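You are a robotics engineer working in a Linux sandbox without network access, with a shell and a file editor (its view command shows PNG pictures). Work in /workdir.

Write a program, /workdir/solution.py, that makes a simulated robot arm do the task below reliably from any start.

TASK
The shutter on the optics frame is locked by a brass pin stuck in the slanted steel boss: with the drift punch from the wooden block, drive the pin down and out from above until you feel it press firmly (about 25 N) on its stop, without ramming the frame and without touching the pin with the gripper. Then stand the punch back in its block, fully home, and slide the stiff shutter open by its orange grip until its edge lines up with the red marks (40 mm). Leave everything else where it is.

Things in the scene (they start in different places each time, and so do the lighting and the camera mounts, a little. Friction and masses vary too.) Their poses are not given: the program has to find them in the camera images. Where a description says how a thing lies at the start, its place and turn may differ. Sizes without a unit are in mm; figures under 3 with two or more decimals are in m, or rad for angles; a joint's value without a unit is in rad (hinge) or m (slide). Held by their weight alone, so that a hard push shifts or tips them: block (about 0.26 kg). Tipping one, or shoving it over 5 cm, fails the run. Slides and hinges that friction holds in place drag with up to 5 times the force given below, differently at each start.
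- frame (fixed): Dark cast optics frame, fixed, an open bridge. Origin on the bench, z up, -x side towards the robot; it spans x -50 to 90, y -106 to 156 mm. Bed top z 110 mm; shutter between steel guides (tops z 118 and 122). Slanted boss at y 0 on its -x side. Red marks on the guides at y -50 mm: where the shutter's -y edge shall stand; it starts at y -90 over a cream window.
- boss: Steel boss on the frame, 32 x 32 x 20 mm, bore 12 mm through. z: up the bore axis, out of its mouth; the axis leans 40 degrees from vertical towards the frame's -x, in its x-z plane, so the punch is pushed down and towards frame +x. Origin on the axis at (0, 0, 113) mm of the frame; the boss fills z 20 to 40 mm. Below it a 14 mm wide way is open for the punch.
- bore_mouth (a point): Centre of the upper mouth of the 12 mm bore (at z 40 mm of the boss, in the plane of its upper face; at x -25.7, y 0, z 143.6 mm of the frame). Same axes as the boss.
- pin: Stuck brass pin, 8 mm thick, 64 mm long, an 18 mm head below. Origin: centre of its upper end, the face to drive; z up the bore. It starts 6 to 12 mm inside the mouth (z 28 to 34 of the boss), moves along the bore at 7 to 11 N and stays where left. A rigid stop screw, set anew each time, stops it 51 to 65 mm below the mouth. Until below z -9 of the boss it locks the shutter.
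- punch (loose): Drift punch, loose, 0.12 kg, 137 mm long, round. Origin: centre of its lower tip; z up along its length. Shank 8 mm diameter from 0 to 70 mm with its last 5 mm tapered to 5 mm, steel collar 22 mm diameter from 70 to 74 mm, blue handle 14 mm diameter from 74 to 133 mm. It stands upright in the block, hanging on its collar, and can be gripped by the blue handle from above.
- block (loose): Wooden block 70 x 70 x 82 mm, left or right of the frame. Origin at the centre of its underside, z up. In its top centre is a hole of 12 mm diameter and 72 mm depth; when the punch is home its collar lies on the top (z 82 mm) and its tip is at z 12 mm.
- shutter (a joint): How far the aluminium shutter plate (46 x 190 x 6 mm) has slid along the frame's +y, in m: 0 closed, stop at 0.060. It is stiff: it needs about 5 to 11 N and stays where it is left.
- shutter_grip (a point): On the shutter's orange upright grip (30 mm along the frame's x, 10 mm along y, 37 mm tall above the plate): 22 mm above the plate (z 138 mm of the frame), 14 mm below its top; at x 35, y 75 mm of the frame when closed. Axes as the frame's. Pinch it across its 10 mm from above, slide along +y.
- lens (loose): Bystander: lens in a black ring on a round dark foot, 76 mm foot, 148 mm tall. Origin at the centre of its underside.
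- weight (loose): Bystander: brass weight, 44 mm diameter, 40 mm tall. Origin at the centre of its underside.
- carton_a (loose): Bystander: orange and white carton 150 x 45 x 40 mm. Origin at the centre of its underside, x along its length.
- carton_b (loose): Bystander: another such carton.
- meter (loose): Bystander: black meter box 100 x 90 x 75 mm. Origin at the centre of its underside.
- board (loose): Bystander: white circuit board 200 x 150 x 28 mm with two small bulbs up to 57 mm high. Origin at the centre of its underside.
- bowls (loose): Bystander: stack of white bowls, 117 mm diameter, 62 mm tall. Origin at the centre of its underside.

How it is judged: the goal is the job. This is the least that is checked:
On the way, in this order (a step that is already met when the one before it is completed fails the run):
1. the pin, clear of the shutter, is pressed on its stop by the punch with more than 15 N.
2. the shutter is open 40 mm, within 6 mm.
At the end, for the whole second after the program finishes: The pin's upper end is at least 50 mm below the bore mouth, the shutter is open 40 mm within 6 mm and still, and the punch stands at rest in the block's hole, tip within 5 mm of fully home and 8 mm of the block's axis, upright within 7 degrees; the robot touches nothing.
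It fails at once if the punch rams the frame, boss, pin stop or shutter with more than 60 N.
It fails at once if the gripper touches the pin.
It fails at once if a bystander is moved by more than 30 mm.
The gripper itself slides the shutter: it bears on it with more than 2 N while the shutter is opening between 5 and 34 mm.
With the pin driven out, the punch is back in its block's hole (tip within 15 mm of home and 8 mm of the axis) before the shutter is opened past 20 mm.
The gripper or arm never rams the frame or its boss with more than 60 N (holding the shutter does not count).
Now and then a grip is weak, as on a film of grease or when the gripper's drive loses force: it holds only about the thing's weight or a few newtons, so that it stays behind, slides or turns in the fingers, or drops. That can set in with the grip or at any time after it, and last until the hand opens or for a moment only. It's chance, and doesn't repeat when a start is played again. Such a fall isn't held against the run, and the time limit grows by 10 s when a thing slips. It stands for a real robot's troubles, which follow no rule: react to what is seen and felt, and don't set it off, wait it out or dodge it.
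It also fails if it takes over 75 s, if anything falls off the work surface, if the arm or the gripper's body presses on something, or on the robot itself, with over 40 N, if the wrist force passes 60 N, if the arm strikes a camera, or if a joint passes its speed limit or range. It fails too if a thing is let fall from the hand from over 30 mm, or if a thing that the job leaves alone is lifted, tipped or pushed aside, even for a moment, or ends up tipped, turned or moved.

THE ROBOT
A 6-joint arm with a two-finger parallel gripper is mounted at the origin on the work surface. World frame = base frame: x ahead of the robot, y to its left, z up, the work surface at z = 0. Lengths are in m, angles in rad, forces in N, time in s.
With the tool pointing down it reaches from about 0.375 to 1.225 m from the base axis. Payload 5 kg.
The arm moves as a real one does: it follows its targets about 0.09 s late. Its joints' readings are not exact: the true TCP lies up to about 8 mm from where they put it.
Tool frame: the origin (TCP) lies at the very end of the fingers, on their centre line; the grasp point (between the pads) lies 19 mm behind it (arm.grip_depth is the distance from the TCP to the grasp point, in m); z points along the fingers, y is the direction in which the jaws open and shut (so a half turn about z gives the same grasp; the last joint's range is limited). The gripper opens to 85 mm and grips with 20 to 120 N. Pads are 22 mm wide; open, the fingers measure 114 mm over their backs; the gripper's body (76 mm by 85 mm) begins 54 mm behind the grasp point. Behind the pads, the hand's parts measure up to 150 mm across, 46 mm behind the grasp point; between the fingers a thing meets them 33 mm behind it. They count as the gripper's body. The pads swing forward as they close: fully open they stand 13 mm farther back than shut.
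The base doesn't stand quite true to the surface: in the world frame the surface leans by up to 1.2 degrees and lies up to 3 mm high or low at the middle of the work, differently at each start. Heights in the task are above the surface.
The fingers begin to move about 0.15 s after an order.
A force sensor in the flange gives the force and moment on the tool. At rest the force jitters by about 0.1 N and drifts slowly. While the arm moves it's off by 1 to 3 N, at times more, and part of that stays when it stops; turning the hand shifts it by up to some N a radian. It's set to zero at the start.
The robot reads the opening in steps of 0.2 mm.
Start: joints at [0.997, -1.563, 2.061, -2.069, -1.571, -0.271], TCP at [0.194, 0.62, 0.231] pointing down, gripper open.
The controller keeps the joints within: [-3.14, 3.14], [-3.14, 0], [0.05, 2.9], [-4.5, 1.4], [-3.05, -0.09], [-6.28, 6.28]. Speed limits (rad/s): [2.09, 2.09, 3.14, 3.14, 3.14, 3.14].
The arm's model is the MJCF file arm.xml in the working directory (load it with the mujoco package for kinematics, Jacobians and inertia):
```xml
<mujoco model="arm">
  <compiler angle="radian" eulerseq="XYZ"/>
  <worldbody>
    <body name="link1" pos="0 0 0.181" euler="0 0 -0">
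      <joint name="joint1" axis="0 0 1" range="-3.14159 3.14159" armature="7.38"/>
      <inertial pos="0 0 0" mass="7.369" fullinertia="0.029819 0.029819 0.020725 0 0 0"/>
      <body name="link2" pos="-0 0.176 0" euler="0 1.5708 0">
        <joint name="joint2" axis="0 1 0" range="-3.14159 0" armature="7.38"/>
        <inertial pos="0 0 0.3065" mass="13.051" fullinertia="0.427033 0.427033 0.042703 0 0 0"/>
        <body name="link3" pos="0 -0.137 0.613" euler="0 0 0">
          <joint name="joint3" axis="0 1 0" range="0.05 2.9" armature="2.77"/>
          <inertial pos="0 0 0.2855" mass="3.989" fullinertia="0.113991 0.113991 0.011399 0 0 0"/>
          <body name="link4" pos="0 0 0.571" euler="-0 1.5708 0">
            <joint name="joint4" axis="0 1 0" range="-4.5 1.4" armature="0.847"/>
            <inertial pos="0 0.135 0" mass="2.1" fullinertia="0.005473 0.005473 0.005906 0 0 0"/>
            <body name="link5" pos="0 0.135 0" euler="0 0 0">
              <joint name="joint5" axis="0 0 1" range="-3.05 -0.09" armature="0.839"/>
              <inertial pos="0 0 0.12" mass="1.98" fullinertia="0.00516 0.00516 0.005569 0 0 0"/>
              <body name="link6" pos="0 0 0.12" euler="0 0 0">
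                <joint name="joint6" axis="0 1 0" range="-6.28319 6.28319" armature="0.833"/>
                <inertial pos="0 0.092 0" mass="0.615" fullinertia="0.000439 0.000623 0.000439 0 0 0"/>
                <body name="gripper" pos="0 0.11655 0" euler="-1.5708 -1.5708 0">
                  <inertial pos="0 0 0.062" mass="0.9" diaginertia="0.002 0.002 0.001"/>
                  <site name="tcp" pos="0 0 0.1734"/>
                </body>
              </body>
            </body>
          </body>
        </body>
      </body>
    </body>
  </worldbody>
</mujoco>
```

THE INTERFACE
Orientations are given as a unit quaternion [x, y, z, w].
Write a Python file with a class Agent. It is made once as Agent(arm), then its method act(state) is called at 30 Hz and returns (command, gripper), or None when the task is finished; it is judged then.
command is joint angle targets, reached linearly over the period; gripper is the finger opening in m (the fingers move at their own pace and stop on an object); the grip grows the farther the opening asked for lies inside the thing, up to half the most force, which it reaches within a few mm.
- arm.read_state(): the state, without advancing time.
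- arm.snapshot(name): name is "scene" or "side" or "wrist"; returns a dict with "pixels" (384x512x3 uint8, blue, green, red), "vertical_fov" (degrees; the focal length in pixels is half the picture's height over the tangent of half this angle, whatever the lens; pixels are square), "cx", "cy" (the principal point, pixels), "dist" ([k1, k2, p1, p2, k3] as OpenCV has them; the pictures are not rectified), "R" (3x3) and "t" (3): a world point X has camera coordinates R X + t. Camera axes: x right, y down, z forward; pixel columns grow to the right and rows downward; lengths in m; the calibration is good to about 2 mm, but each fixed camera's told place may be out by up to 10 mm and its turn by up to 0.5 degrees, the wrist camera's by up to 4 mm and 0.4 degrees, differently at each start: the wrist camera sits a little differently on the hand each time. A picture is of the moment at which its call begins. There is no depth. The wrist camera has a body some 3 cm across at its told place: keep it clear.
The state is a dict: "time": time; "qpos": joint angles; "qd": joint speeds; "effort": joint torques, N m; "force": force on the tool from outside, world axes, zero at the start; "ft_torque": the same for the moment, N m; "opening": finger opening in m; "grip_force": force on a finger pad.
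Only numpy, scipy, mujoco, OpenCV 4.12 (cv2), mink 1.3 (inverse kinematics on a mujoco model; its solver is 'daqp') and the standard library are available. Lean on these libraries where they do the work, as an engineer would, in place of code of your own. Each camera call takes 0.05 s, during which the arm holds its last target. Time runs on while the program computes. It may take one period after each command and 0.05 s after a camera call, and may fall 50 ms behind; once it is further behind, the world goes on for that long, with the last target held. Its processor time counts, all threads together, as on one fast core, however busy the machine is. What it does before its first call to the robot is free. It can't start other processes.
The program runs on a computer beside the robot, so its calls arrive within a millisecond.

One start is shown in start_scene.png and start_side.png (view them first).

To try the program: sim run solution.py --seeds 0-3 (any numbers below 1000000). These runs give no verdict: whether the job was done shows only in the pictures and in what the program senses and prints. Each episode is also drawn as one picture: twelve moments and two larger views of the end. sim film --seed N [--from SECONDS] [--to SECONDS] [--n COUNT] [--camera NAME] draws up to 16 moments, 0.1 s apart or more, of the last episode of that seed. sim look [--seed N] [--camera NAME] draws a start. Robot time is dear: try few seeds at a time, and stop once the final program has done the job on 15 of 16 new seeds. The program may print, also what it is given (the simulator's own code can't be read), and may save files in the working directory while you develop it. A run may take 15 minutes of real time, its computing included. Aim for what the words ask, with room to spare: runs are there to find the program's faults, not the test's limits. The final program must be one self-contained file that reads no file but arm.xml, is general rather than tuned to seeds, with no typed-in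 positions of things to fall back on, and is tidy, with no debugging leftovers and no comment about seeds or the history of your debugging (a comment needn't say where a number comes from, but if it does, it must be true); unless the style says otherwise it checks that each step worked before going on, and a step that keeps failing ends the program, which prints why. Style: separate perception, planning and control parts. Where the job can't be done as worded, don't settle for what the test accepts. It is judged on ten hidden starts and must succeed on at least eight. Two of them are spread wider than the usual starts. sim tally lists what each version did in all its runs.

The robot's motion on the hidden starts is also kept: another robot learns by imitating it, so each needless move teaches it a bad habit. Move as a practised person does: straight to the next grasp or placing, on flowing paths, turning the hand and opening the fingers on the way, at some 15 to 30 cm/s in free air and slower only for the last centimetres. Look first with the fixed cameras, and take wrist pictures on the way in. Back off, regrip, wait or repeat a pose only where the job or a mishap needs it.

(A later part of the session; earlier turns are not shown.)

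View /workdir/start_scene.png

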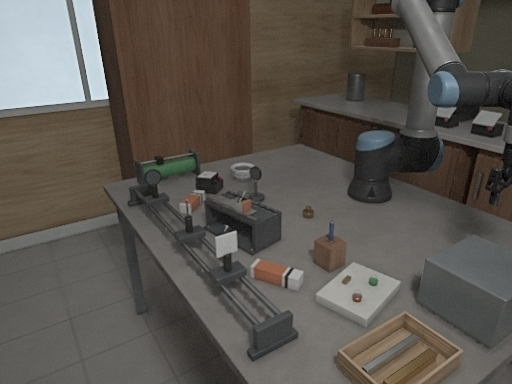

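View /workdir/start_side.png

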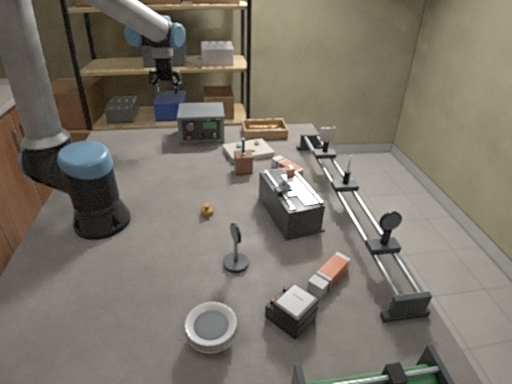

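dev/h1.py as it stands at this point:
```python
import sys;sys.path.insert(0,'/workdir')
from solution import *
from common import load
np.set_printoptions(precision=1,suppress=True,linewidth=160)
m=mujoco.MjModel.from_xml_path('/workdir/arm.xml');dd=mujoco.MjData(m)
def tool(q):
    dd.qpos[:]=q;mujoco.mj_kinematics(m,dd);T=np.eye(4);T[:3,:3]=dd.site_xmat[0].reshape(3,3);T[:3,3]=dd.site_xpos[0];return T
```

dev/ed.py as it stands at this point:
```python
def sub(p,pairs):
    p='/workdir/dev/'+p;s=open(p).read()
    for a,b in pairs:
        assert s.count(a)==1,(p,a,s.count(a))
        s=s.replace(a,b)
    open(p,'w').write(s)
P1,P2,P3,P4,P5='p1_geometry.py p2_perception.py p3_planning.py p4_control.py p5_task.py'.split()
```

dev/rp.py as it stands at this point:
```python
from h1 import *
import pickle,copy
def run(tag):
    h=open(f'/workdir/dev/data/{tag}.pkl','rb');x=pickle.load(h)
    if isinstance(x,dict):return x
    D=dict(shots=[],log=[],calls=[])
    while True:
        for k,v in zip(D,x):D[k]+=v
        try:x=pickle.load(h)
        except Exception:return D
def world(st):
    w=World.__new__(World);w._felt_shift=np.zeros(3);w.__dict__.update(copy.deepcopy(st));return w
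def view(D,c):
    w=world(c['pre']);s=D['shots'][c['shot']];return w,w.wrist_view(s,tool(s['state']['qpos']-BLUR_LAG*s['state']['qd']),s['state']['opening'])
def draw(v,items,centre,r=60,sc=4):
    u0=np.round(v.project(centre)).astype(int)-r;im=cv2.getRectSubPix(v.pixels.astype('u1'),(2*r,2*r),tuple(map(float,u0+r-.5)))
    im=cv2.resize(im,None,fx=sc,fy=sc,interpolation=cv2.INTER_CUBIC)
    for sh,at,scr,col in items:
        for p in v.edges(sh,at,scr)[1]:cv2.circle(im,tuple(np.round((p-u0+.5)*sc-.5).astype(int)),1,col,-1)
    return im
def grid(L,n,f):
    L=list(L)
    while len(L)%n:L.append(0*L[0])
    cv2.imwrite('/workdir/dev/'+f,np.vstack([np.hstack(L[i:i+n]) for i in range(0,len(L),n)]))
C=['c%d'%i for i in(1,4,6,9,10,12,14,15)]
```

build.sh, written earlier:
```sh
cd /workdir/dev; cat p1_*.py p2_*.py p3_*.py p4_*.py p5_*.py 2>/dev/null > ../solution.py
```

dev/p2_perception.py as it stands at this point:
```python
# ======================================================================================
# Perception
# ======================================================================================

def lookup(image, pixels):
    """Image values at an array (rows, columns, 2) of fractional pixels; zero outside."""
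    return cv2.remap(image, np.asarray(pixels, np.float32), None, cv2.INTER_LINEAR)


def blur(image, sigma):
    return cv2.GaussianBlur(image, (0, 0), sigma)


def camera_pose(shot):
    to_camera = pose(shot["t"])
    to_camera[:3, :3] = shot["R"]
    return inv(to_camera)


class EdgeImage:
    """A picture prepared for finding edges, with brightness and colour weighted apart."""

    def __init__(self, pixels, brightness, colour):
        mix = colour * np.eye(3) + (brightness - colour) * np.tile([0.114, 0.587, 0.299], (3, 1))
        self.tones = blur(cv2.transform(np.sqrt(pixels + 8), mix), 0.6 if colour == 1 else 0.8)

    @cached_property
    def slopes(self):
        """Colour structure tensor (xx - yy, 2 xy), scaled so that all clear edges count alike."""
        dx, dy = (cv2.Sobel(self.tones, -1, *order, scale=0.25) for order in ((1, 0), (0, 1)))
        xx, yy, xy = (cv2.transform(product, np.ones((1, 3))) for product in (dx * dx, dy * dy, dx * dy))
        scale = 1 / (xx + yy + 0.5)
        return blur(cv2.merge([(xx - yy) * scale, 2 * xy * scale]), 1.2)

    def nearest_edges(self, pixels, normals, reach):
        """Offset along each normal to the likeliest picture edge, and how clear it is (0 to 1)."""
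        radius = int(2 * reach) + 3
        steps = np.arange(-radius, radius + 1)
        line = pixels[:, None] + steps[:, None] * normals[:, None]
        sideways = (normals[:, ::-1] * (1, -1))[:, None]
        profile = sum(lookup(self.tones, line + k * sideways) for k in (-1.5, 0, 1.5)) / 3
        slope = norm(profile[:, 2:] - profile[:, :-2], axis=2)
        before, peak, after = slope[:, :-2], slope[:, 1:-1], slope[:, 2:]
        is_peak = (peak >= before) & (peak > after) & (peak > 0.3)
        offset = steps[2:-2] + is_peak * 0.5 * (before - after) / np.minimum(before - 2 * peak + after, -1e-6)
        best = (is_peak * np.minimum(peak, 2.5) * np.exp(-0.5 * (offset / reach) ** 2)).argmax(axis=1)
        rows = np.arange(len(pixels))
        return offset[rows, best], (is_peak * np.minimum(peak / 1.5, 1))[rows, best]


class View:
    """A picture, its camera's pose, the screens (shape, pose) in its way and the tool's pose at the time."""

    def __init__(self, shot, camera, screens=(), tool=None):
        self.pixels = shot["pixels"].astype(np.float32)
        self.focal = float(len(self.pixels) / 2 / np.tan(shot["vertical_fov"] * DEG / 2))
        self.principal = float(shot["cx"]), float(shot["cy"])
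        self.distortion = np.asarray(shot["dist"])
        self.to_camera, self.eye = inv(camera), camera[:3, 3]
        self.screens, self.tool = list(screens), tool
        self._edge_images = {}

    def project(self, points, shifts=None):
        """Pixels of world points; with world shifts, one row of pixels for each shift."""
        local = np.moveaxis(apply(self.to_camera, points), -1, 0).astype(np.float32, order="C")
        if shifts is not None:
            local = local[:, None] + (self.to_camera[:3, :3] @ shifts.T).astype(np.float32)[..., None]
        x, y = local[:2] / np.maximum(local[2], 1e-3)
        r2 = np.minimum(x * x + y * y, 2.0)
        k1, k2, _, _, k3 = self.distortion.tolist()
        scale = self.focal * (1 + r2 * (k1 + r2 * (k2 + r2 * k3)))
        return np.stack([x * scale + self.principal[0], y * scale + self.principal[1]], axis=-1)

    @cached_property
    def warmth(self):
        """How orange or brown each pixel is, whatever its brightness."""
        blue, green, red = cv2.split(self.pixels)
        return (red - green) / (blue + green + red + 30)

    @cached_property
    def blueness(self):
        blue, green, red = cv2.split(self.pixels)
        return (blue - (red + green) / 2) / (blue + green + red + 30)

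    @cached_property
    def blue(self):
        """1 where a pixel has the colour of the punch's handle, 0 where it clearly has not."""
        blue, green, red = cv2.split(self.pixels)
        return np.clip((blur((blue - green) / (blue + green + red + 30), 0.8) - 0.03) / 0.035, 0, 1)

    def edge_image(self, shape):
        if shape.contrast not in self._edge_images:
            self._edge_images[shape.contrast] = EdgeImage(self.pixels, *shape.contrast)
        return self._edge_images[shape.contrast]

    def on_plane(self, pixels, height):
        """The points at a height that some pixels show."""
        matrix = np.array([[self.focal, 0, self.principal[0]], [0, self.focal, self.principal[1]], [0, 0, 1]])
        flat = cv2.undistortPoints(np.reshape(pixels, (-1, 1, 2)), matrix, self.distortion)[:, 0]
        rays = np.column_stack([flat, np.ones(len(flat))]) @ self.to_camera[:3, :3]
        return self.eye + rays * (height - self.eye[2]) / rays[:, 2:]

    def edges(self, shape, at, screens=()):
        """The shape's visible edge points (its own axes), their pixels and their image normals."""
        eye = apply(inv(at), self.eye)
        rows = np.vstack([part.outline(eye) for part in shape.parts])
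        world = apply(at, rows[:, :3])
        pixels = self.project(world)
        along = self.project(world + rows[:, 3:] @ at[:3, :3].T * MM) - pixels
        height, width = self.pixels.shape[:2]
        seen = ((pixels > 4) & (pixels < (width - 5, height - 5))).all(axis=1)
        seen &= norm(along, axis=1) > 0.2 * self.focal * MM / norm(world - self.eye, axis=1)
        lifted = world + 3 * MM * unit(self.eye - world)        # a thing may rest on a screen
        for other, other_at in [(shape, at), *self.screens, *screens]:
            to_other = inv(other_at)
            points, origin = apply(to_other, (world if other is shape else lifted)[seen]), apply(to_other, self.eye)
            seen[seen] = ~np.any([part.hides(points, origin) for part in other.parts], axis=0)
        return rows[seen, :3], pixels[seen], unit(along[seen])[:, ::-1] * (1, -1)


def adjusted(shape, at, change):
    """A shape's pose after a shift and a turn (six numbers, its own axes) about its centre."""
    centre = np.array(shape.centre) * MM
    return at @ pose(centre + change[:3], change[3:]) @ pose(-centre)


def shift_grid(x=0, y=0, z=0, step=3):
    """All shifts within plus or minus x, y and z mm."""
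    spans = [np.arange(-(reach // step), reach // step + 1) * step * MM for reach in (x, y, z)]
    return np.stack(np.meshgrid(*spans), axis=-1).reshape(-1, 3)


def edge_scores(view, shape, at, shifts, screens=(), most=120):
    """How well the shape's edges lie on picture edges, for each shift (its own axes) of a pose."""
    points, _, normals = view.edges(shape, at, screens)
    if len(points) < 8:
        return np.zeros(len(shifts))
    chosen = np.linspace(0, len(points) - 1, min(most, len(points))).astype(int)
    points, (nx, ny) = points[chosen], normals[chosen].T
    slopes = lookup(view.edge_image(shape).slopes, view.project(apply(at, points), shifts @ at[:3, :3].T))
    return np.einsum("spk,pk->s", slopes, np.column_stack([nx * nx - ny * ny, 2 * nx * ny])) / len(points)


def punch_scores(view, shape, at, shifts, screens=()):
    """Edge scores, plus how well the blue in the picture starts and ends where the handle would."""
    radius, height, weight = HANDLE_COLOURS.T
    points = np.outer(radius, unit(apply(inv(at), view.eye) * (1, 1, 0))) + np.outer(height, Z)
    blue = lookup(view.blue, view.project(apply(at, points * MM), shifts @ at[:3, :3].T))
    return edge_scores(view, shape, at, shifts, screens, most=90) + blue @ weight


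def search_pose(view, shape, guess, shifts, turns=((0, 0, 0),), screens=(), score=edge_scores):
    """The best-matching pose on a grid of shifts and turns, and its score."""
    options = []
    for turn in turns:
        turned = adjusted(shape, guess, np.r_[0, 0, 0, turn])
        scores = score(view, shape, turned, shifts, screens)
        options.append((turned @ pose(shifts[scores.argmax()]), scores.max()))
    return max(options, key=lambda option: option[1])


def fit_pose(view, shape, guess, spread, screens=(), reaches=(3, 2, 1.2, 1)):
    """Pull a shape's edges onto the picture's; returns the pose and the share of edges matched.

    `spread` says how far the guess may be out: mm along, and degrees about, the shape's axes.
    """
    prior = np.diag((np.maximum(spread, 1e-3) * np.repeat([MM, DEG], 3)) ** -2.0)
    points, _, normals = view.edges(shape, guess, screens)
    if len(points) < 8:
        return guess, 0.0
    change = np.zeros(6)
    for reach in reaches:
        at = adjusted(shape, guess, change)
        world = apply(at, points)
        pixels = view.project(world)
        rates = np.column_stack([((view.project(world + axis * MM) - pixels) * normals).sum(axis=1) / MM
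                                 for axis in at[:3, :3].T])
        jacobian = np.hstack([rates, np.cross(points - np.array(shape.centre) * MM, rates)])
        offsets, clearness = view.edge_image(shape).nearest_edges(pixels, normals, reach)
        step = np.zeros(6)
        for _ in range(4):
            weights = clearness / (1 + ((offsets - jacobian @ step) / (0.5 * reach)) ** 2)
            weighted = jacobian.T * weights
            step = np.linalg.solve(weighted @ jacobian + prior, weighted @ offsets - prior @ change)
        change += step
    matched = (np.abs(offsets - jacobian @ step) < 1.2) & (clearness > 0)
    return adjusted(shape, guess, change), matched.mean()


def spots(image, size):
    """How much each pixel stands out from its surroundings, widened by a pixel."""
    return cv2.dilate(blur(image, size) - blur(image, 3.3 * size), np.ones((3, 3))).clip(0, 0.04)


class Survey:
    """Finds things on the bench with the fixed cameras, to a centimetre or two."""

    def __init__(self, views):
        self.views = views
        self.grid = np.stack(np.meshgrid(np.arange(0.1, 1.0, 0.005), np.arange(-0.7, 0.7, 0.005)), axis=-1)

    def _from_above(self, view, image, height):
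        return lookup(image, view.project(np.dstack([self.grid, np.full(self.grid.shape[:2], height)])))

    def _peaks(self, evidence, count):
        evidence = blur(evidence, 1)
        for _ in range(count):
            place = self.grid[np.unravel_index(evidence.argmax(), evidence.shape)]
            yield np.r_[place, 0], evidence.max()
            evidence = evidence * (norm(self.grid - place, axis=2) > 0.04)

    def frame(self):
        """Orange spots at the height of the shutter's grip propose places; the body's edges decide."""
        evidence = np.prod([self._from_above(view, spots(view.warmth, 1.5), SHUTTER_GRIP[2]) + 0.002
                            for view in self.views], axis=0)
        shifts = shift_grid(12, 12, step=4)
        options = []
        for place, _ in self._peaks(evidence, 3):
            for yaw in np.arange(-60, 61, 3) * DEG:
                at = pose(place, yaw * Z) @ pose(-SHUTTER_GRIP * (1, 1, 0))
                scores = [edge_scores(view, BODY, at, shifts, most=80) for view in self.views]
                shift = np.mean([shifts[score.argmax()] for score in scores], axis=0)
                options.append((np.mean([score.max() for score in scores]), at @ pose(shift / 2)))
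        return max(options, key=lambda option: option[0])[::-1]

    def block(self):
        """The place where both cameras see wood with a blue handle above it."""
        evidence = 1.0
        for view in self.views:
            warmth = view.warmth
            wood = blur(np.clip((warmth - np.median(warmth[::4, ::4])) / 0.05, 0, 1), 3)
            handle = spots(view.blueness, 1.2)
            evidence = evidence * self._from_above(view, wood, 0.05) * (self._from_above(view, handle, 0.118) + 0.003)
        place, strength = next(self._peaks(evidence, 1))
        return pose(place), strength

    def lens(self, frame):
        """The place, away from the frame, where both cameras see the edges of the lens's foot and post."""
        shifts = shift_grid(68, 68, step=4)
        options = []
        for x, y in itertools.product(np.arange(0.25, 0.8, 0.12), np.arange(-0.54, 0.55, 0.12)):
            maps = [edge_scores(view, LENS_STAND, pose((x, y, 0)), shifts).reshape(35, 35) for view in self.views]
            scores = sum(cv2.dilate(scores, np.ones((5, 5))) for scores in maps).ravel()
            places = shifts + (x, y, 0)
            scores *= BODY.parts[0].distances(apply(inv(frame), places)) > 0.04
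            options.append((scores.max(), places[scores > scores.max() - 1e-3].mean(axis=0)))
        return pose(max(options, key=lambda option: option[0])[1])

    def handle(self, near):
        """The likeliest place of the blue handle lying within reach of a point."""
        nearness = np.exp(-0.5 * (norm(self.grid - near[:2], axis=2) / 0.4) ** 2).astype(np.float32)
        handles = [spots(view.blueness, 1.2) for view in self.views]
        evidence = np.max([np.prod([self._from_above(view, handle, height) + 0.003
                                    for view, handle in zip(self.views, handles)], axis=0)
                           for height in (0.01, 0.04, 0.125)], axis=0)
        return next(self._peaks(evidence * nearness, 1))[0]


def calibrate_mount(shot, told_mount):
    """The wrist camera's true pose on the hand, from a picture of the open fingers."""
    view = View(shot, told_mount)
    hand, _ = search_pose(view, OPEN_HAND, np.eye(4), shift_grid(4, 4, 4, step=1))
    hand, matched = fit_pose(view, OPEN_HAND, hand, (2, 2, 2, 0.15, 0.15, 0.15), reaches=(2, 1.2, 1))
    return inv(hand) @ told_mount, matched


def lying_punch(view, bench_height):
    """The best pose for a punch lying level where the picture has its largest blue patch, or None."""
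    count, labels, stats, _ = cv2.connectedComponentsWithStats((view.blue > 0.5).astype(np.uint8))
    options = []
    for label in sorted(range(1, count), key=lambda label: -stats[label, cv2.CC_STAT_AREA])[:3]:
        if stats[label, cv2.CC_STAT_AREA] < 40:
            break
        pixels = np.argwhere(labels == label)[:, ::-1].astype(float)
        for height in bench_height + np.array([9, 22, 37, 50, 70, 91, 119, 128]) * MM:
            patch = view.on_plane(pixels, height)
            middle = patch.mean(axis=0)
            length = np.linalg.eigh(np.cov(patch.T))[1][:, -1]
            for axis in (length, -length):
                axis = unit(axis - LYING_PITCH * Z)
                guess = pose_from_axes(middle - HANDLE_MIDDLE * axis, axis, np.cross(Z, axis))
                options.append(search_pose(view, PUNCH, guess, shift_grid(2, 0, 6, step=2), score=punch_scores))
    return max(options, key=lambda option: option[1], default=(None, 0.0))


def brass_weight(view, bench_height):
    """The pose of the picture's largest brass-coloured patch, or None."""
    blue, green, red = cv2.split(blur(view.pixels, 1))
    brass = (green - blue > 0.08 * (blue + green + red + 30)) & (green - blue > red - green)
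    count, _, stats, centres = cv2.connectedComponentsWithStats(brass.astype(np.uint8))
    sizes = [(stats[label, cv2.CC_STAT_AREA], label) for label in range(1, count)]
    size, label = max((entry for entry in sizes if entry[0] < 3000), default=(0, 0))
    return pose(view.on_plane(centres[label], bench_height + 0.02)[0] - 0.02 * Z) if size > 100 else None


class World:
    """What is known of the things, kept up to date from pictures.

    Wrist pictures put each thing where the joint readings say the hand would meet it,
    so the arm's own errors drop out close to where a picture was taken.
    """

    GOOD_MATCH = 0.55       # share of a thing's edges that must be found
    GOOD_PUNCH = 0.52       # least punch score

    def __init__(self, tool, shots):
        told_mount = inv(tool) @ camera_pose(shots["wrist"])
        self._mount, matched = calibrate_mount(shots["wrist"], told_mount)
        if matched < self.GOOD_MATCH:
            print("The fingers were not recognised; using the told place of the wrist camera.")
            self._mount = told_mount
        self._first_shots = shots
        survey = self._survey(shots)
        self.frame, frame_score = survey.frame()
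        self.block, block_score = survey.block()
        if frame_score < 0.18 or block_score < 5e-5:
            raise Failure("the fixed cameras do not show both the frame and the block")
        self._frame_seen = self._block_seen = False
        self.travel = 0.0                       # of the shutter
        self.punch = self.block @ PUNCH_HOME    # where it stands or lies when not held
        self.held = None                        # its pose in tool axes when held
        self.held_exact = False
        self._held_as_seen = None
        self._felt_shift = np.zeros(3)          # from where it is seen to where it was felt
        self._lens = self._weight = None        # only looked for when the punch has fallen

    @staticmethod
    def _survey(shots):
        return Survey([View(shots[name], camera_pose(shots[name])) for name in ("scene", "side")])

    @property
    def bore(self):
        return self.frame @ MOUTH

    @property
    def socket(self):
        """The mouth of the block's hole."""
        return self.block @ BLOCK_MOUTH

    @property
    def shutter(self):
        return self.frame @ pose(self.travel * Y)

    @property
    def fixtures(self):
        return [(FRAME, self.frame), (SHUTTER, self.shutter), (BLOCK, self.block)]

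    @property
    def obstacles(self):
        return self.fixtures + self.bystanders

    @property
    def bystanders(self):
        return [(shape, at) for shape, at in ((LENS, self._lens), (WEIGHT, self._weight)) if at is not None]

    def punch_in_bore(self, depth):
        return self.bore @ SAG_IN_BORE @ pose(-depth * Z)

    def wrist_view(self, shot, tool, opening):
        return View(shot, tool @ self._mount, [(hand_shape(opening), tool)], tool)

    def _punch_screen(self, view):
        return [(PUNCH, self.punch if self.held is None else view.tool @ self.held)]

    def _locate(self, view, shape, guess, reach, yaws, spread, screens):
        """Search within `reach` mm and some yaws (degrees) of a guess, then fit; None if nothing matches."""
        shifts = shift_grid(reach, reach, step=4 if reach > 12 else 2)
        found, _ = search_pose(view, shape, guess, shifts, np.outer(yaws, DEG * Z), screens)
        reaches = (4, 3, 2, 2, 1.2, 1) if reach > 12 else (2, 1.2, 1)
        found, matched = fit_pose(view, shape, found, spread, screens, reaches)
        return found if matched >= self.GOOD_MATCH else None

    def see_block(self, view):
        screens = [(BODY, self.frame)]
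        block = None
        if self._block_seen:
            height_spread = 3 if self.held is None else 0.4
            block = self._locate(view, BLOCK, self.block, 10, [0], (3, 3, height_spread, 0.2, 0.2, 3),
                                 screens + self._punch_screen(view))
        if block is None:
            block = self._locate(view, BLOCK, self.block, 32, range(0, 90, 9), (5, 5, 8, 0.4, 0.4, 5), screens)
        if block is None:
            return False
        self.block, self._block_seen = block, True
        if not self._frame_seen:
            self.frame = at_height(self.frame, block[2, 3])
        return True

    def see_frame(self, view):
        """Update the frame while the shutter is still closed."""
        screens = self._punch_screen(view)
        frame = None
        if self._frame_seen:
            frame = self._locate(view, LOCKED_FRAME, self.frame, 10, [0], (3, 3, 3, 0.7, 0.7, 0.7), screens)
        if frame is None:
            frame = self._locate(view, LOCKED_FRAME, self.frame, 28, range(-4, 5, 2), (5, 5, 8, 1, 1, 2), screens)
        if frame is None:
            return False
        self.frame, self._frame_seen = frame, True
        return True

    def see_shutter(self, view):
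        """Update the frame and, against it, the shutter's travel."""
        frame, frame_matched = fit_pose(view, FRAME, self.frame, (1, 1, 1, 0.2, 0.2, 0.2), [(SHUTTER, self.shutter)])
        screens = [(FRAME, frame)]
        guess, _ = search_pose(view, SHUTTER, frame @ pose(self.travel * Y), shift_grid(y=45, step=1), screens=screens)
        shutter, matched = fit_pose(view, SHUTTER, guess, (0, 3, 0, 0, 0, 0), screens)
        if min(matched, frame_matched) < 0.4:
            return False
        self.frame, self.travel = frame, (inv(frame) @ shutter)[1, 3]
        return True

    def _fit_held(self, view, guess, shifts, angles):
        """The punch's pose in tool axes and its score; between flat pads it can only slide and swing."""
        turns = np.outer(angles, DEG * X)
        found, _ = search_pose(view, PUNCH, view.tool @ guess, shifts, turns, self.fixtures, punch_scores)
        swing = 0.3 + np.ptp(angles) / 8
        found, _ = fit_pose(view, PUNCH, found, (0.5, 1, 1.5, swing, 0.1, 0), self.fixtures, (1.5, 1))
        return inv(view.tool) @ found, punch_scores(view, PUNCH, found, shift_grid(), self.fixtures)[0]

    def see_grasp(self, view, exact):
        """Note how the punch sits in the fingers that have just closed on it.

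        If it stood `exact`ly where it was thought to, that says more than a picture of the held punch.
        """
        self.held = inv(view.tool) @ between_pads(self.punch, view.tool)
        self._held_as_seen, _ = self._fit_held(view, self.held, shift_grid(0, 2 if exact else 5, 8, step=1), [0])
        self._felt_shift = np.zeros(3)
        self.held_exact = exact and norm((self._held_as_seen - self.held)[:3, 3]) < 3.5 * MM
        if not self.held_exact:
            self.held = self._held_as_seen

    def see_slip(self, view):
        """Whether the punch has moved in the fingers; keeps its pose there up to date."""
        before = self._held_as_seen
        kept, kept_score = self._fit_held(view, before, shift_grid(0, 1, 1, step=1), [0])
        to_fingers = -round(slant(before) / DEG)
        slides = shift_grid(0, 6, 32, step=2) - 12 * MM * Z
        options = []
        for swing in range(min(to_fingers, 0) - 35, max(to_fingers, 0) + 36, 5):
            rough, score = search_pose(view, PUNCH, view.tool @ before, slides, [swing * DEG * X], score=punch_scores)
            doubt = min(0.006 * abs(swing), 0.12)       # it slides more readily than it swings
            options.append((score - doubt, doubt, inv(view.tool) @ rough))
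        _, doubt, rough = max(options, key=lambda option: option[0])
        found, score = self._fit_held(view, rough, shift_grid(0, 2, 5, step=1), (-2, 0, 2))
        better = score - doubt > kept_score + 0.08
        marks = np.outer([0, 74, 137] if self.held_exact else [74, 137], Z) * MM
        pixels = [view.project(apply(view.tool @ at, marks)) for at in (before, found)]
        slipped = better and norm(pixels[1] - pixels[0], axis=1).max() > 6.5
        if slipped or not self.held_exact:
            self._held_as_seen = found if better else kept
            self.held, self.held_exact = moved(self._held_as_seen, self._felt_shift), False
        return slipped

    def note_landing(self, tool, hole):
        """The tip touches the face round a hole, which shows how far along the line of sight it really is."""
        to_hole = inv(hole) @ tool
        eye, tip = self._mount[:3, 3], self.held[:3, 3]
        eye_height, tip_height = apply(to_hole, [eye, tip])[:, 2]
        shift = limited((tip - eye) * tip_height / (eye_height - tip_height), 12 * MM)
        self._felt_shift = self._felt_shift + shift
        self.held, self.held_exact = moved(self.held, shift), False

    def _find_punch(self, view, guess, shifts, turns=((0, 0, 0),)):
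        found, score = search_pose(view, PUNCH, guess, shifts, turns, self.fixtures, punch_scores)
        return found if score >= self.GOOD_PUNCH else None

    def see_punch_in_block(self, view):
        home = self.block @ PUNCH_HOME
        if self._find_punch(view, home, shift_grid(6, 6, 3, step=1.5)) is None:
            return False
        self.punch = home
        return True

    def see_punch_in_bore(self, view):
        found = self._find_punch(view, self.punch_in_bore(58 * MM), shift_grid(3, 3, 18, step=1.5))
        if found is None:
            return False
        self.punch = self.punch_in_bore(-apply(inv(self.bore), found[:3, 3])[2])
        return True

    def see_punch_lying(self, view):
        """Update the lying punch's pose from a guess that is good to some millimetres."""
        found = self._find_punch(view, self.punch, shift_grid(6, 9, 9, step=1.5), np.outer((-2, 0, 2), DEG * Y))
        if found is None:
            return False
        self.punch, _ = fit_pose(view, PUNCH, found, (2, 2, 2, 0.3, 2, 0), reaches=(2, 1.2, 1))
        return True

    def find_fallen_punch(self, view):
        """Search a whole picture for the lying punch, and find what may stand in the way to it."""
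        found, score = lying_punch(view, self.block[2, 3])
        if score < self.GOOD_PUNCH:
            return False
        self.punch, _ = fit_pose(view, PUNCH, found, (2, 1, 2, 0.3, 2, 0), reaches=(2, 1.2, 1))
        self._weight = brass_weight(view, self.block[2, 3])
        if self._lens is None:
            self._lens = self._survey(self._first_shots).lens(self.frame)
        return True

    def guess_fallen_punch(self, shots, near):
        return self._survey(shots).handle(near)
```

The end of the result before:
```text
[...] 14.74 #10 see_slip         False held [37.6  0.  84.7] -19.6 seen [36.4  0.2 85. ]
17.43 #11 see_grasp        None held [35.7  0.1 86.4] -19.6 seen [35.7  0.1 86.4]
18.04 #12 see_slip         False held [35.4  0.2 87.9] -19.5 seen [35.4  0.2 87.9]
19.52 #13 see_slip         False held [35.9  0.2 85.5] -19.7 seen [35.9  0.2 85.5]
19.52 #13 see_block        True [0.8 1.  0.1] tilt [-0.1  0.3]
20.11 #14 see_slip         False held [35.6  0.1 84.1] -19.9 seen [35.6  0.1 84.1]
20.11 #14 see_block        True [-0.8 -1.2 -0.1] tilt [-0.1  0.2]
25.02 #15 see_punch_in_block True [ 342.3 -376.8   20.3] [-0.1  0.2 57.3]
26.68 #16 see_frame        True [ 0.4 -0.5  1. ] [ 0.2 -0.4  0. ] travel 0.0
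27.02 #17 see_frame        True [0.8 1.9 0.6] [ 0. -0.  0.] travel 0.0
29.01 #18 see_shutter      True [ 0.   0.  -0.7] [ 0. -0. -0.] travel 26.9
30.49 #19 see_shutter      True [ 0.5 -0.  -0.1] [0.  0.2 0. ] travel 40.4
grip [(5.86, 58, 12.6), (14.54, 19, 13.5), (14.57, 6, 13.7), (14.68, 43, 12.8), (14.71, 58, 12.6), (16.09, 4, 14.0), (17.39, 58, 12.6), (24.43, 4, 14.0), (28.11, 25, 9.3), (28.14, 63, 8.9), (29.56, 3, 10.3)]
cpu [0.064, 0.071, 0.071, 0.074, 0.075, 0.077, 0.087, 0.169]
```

```bash
cd /workdir/dev; cat > t23.py <<'E'
from h1 import *
rng=np.random.default_rng(0)
def alt(s,g,tint,n):
    p=s['pixels']*g*np.array(tint)+rng.normal(0,n,s['pixels'].shape);return dict(s,pixels=p.clip(0,255).astype('u1'))
cases=[(1,(1,1,1),0),(.6,(1,1,1),2),(1.35,(1,1,1),0),(1,(.88,1,1.1),0),(1,(1.12,1,.9),0)]
R=[]
for i in range(64):
    d=load(i);M=inv(tool(d['state']['qpos']))@camera_pose(d['wrist']);row=[]
    for c in cases:
        S=Survey([View(alt(d[k],*c),camera_pose(d[k])) for k in('scene','side')]);F,sf=S.frame();B,sb=S.block();M2,q=calibrate_mount(alt(d['wrist'],*c),M)
        if not row:F0,B0,M0=F,B,M2
        row.append([norm((F-F0)[:3,3])/MM,sf*100,norm((B-B0)[:3,3])/MM,sb*1e5,norm((M2-M0)[:3,3])/MM,q*100])
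    R.append(row)
R=np.array(R)
for k,c in enumerate(cases):print(c,'bad frame',(R[:,k,0]>20).sum(),'bad block',(R[:,k,2]>20).sum(),'min scores',R[:,k,[1,3,5]].min(0),'mount max',R[:,k,4].max())
E
python t23.py
```

```text
(1, (1, 1, 1), 0) bad frame 0 bad block 0 min scores [33.9 47.3 86.1] mount max 0.0
(0.6, (1, 1, 1), 2) bad frame 1 bad block 2 min scores [31.5 43.9 86.1] mount max 0.5389662249842778
(1.35, (1, 1, 1), 0) bad frame 6 bad block 2 min scores [11.9 49.3 84.7] mount max 0.33645052881225934
(1, (0.88, 1, 1.1), 0) bad frame 0 bad block 1 min scores [35.4 46.  86.1] mount max 0.012156240727571615
(1, (1.12, 1, 0.9), 0) bad frame 1 bad block 0 min scores [33.8 45.9 86.1] mount max 0.055357318721834116
```

```bash
cd /workdir/dev; cat > t24.py <<'E'
from h1 import *
rng=np.random.default_rng(0)
def alt(s,g,tint,n):
    p=s['pixels']*g*np.array(tint)+rng.normal(0,n,s['pixels'].shape);return dict(s,pixels=p.clip(0,255).astype('u1'))
cases=[(1,(1,1,1),0),(.6,(1,1,1),2),(1.35,(1,1,1),0),(1,(.88,1,1.1),0),(1,(1.12,1,.9),0)]
O=[];rel=[]
for i in range(64):
    d=load(i)
    for c in cases:
        vs=[View(alt(d[k],*c),camera_pose(d[k])) for k in('scene','side')];S=Survey(vs);F,sf=S.frame();B,sb=S.block(F) if 'frame' in S.block.__code__.co_varnames else S.block()
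        if c is cases[0]:F0,B0=F,B;rel.append(apply(inv(F),B[:3,3])[:2])
        if norm((F-F0)[:3,3])>.02 or norm((B-B0)[:3,3])>.02:
            print(i,c,F[:2,3]/MM,F0[:2,3]/MM,round(sf,2),B[:2,3]/MM,B0[:2,3]/MM,round(sb*1e5))
            ims=[]
            for v in vs:
                im=v.pixels.astype('u1')
                for p in np.vstack([v.edges(BODY,F)[1],v.edges(BLOCK,B)[1]]):cv2.circle(im,tuple(np.round(p).astype(int)),0,(0,255,0),-1)
                ims.append(im[120:340,100:480])
            O.append(np.hstack(ims))
rel=np.array(rel);print(rel.min(0),rel.max(0),abs(rel).min(0))
O=O[:12]
while len(O)%2:O.append(0*O[0])
if O:cv2.imwrite('a.png',np.vstack([np.hstack(O[i:i+2]) for i in range(0,len(O),2)]))
E
python t24.py
```

View /workdir/dev/a.png

```text
5 (1.35, (1, 1, 1), 0) [599.1 126.4] [589.8 107.8] 0.41 [ 395. -230.] [ 395. -230.] 159
6 (0.6, (1, 1, 1), 2) [ 567.7 -162.8] [ 573.3 -143.3] 0.42 [435. 215.] [435. 215.] 98
6 (1.35, (1, 1, 1), 0) [ 567.7 -162.8] [ 573.3 -143.3] 0.48 [435. 215.] [435. 215.] 90
6 (1, (1.12, 1, 0.9), 0) [ 567.7 -162.8] [ 573.3 -143.3] 0.47 [435. 215.] [435. 215.] 94
8 (1.35, (1, 1, 1), 0) [555.8  65.7] [559.2  57.8] 0.45 [ 415. -275.] [ 430. -245.] 86
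10 (1.35, (1, 1, 1), 0) [ 667.  -116.5] [ 660.6 -134.1] 0.38 [470. 225.] [480. 245.] 56
21 (0.6, (1, 1, 1), 2) [511.5  10.6] [508.3   8.3] 0.44 [ 355. -255.] [ 345. -280.] 67
21 (1, (0.88, 1, 1.1), 0) [508.3   8.3] [508.3   8.3] 0.47 [ 355. -245.] [ 345. -280.] 61
29 (1.35, (1, 1, 1), 0) [ 603.9 -422.7] [556.1 -91. ] 0.15 [410. 200.] [415. 205.] 72
34 (0.6, (1, 1, 1), 2) [574.7 119.9] [574.7 119.9] 0.39 [ 465. -175.] [ 455. -215.] 41
38 (0.6, (1, 1, 1), 2) [585.6  45.9] [585.6  45.9] 0.36 [ 425. -245.] [ 430. -215.] 121
45 (1.35, (1, 1, 1), 0) [668.7 -67.1] [676.1 -40.8] 0.37 [ 515. -350.] [ 515. -350.] 147
51 (1.35, (1, 1, 1), 0) [ 612.8 -139.5] [ 604.5 -159.7] 0.43 [ 440. -455.] [ 440. -455.] 157
57 (1.35, (1, 1, 1), 0) [ 584.3 -716.6] [586.4 -85.3] 0.12 [ 445. -355.] [ 445. -355.] 131
[-0.3 -0.4] [-0.   0.4] [0.  0.2]
```

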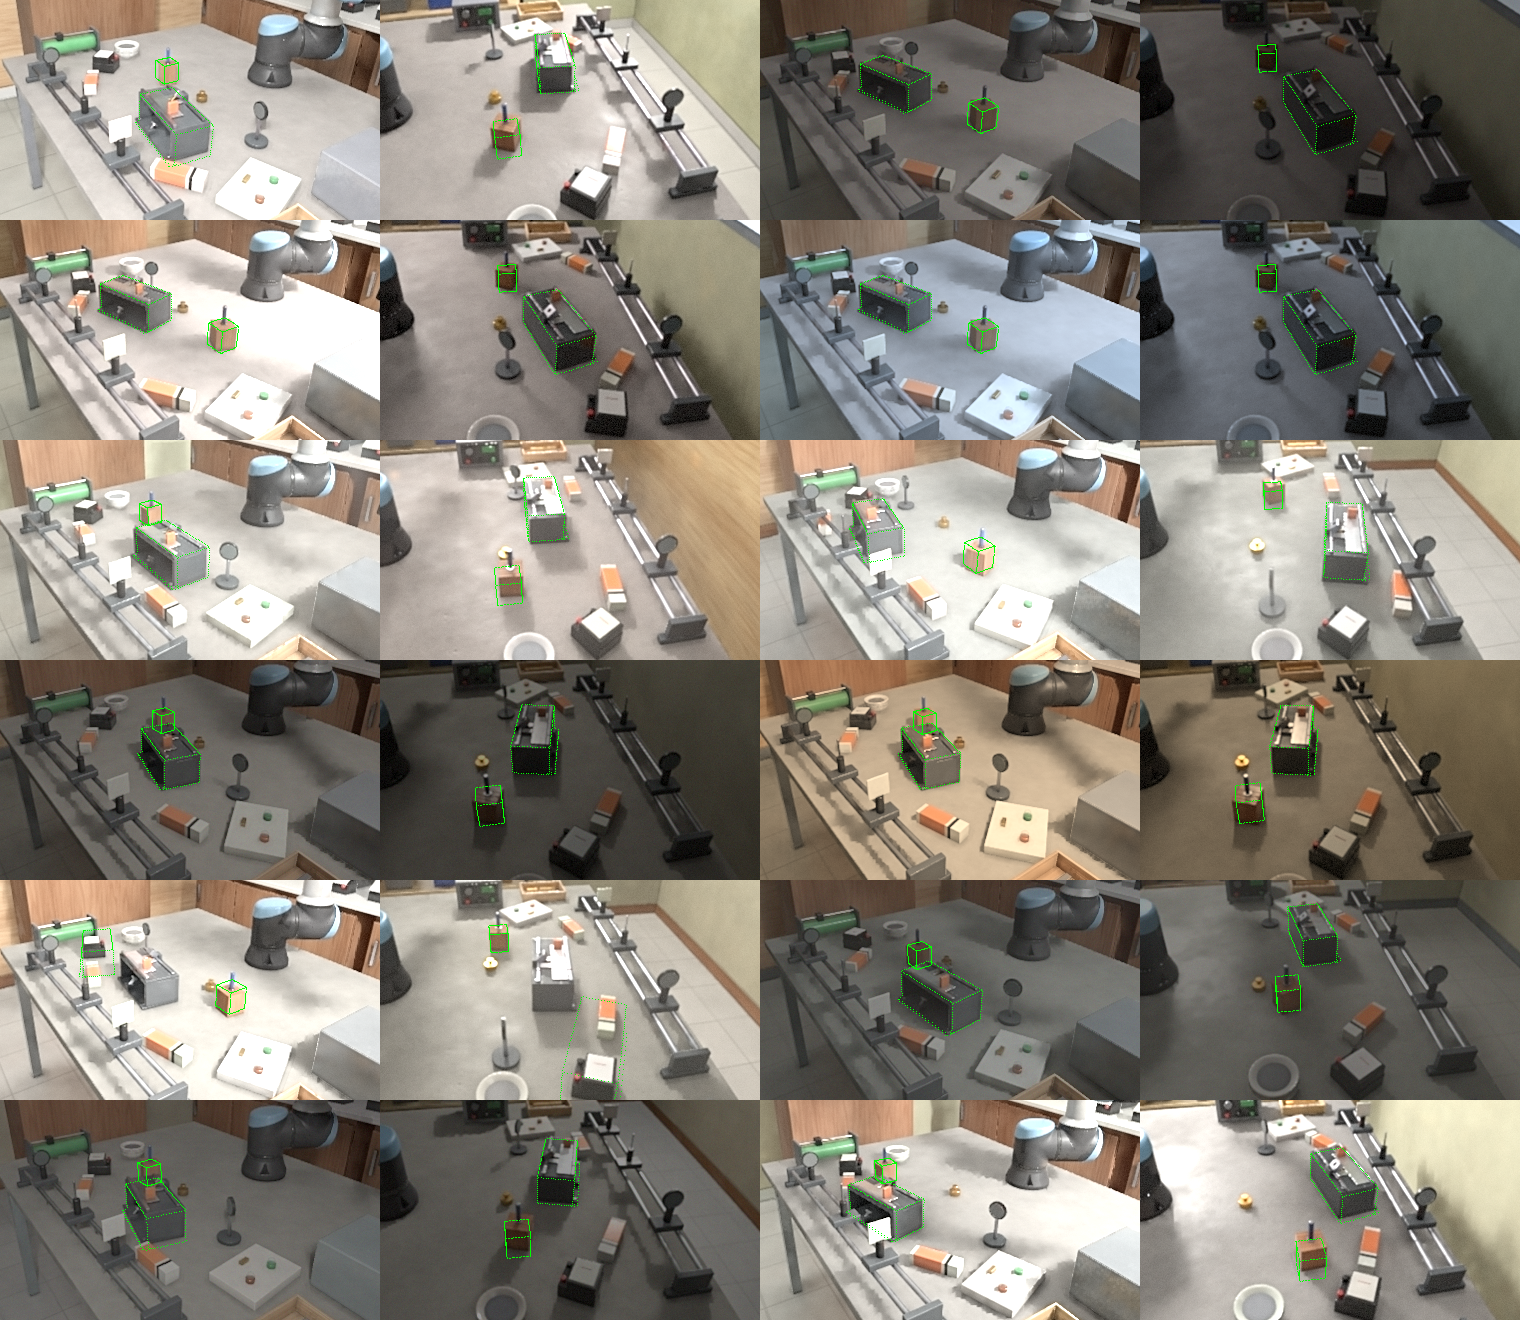

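```bash
cd /workdir/dev; cp p2_perception.py p2.bak; python - <<'E'
from ed import *
s=open(P2).read()
a=s.index('    def frame(self):');b=s.index('    def handle(self, near)')
s=s[:a]+'''    def _match(self, shape, guesses, reach):
        """The best pose within `reach` mm of some guesses, and its score; the cameras may disagree by a centimetre."""
        shifts = shift_grid(reach, reach, step=4)
        side = round(len(shifts) ** 0.5)
        options = []
        for guess in guesses:
            maps = [edge_scores(view, shape, guess, shifts, most=80).reshape(side, side) for view in self.views]
            scores = np.mean([cv2.dilate(one, np.ones((5, 5))) for one in maps], axis=0).ravel()
            options.append((guess @ pose(shifts[scores > scores.max() - 1e-3].mean(axis=0)), scores.max()))
        return max(options, key=lambda option: option[1])

    def frame(self):
        """Orange spots at the height of the shutter's grip propose places; the body's edges decide."""
        evidence = np.prod([self._from_above(view, spots(view.warmth, 1.5), SHUTTER_GRIP[2]) + 0.002
                            for view in self.views], axis=0)
        to_frame = pose(-SHUTTER_GRIP * (1, 1, 0))
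        options = []
        for place, _ in self._peaks(evidence, 12):
            options.append(self._match(BODY, [pose(place, yaw * DEG * Z) @ to_frame for yaw in range(-48, 49, 3)], 28))
            if options[-1][1] > 0.33:
                break
        return max(options, key=lambda option: option[1])

    def block(self):
        """The place where both cameras see wood with a blue handle above it, adjusted to the block's edges."""
        evidence = 1.0
        for view in self.views:
            warmth = view.warmth
            wood = blur(np.clip((warmth - np.median(warmth[::4, ::4])) / 0.05, 0, 1), 3)
            handle = spots(view.blueness, 1.2)
            evidence = evidence * self._from_above(view, wood, 0.05) * (self._from_above(view, handle, 0.118) + 0.003)
        place, _ = next(self._peaks(evidence, 1))
        return self._match(BLOCK, [pose(place, yaw * DEG * Z) for yaw in range(-45, 45, 9)], 44)

    def lens(self, frame):
        """The place, away from the frame, where both cameras see the edges of the lens's foot and post."""
        places = np.column_stack([self.grid[::24, ::24].reshape(-1, 2), np.zeros(self.grid[::24, ::24, 0].size)])
        options = [self._match(LENS_STAND, [pose(place)], 64) for place in places if 0.3 < norm(place) < 0.85]
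        return max(options, key=lambda option: option[1] * (clearance_to_body(frame, option[0]) > 0.04))[0]

'''+s[b:]
s=s.replace("clearance_to_body(frame, option[0])","BODY.parts[0].distances(apply(inv(frame), [option[0][:3, 3]]))[0]")
open(P2,'w').write(s)
E
cd ..; sh dev/build.sh; cd dev; python t23.py; python t24.py; cat t17.py; cat > t25.py <<'E'
from rp import *
import time
for t in 'n1 n39 n55 n56 n101 d3 d100 d102'.split()+C:
    D=run(t);S=Survey([View(s,camera_pose(s)) for s in D['shots'][:3] if s['name']!='wrist']);t0=time.time();F,sf=S.frame();B,sb=S.block();dt=time.time()-t0
    b=[c for c in D['calls'] if c['name']=='see_frame'][1]['post']
    print(t,((F-b['frame'])@MOUTH)[:2,3]/MM,turn_between(F,b['frame'])[2].round(3)/DEG,(B-b['block'])[:2,3]/MM,round(sf,2),round(sb,2),round(dt,3))
E
python t25.py
```

```text
(1, (1, 1, 1), 0) bad frame 0 bad block 0 min scores [   37.2 22442.3    86.1] mount max 0.0
(0.6, (1, 1, 1), 2) bad frame 0 bad block 0 min scores [   32.9 16124.4    86.1] mount max 0.5389662249842778
(1.35, (1, 1, 1), 0) bad frame 1 bad block 0 min scores [   37.5 24244.7    84.7] mount max 0.33645052881225934
(1, (0.88, 1, 1.1), 0) bad frame 0 bad block 0 min scores [   37.1 19843.8    86.1] mount max 0.012156240727571615
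(1, (1.12, 1, 0.9), 0) bad frame 0 bad block 0 min scores [   37.  23329.     86.1] mount max 0.055357318721834116
62 (1.35, (1, 1, 1), 0) [602.2 -14.5] [595.  -35.6] 0.39 [ 448.9 -326.1] [ 448.9 -326.1] 34536
[-0.3 -0.4] [-0.   0.4] [0.  0.2]
from h1 import *
import time
O=[]
for i in range(64):
    d=load(i);vs=[View(d[c],camera_pose(d[c])) for c in('scene','side')];S=Survey(vs);F,sf=S.frame();t=time.time();L=S.lens(F);t=time.time()-t
    im=d['side']['pixels'].copy();v=vs[1]
    for p in v.edges(LENS_STAND,L)[1]:cv2.circle(im,tuple(np.round(p).astype(int)),1,(0,255,0),-1)
    O.append(im[130:330,150:400])
print(t);cv2.imwrite('a.png',np.vstack([np.hstack(O[i*8:i*8+8]) for i in range(8)]))
n1 [3.6 1.6] 0.2291831180523293 [ 2.6 -4.2] 0.46 0.42 0.097
n39 [4.6 0.3] 1.1459155902616465 [ 0.7 -1.2] 0.43 0.37 0.091
n55 [3.3 5.4] -0.5729577951308232 [ 6.  11.6] 0.45 0.27 0.085
n56 [4.4 2.3] -1.1459155902616465 [-5.6 -7.3] 0.51 0.22 0.087
n101 [ 3.7 -3.5] 0.9167324722093172 [-3.9 -6.3] 0.44 0.31 0.086
d3 [ 7.2 -2. ] -0.5156620156177408 [ 2.8 -8.3] 0.56 0.4 0.094
d100 [-11.5 -12.4] -1.0313240312354817 [-15.3 -11.4] 0.48 0.28 0.086
d102 [ 0.5 -2.9] -1.0313240312354817 [ -5.  -10.8] 0.44 0.44 0.083
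c1 [6.2 2.1] 0.2864788975654116 [ 2.6 -3.1] 0.46 0.42 0.092
c4 [-10.7  -5.7] 0.34377467707849396 [-13.7  -6.4] 0.47 0.37 0.095
c6 [8.6 9.4] 1.4896902673401402 [2.7 5. ] 0.47 0.41 0.097
c9 [-2.4 15. ] 0.4583662361046586 [-8.7  7.9] 0.38 0.26 0.098
c10 [-1.4 18.7] -0.17188733853924698 [-5.1 16.9] 0.39 0.32 0.097
c12 [-1.5 10.9] 0.6875493541569879 [-7.3  7.3] 0.37 0.44 0.095
c14 [3.4 5.7] 0.2864788975654116 [-0.3 -0.2] 0.41 0.29 0.1
c15 [-3.5  3.6] -1.088619810748564 [-4.4  9.3] 0.47 0.4 0.099
```

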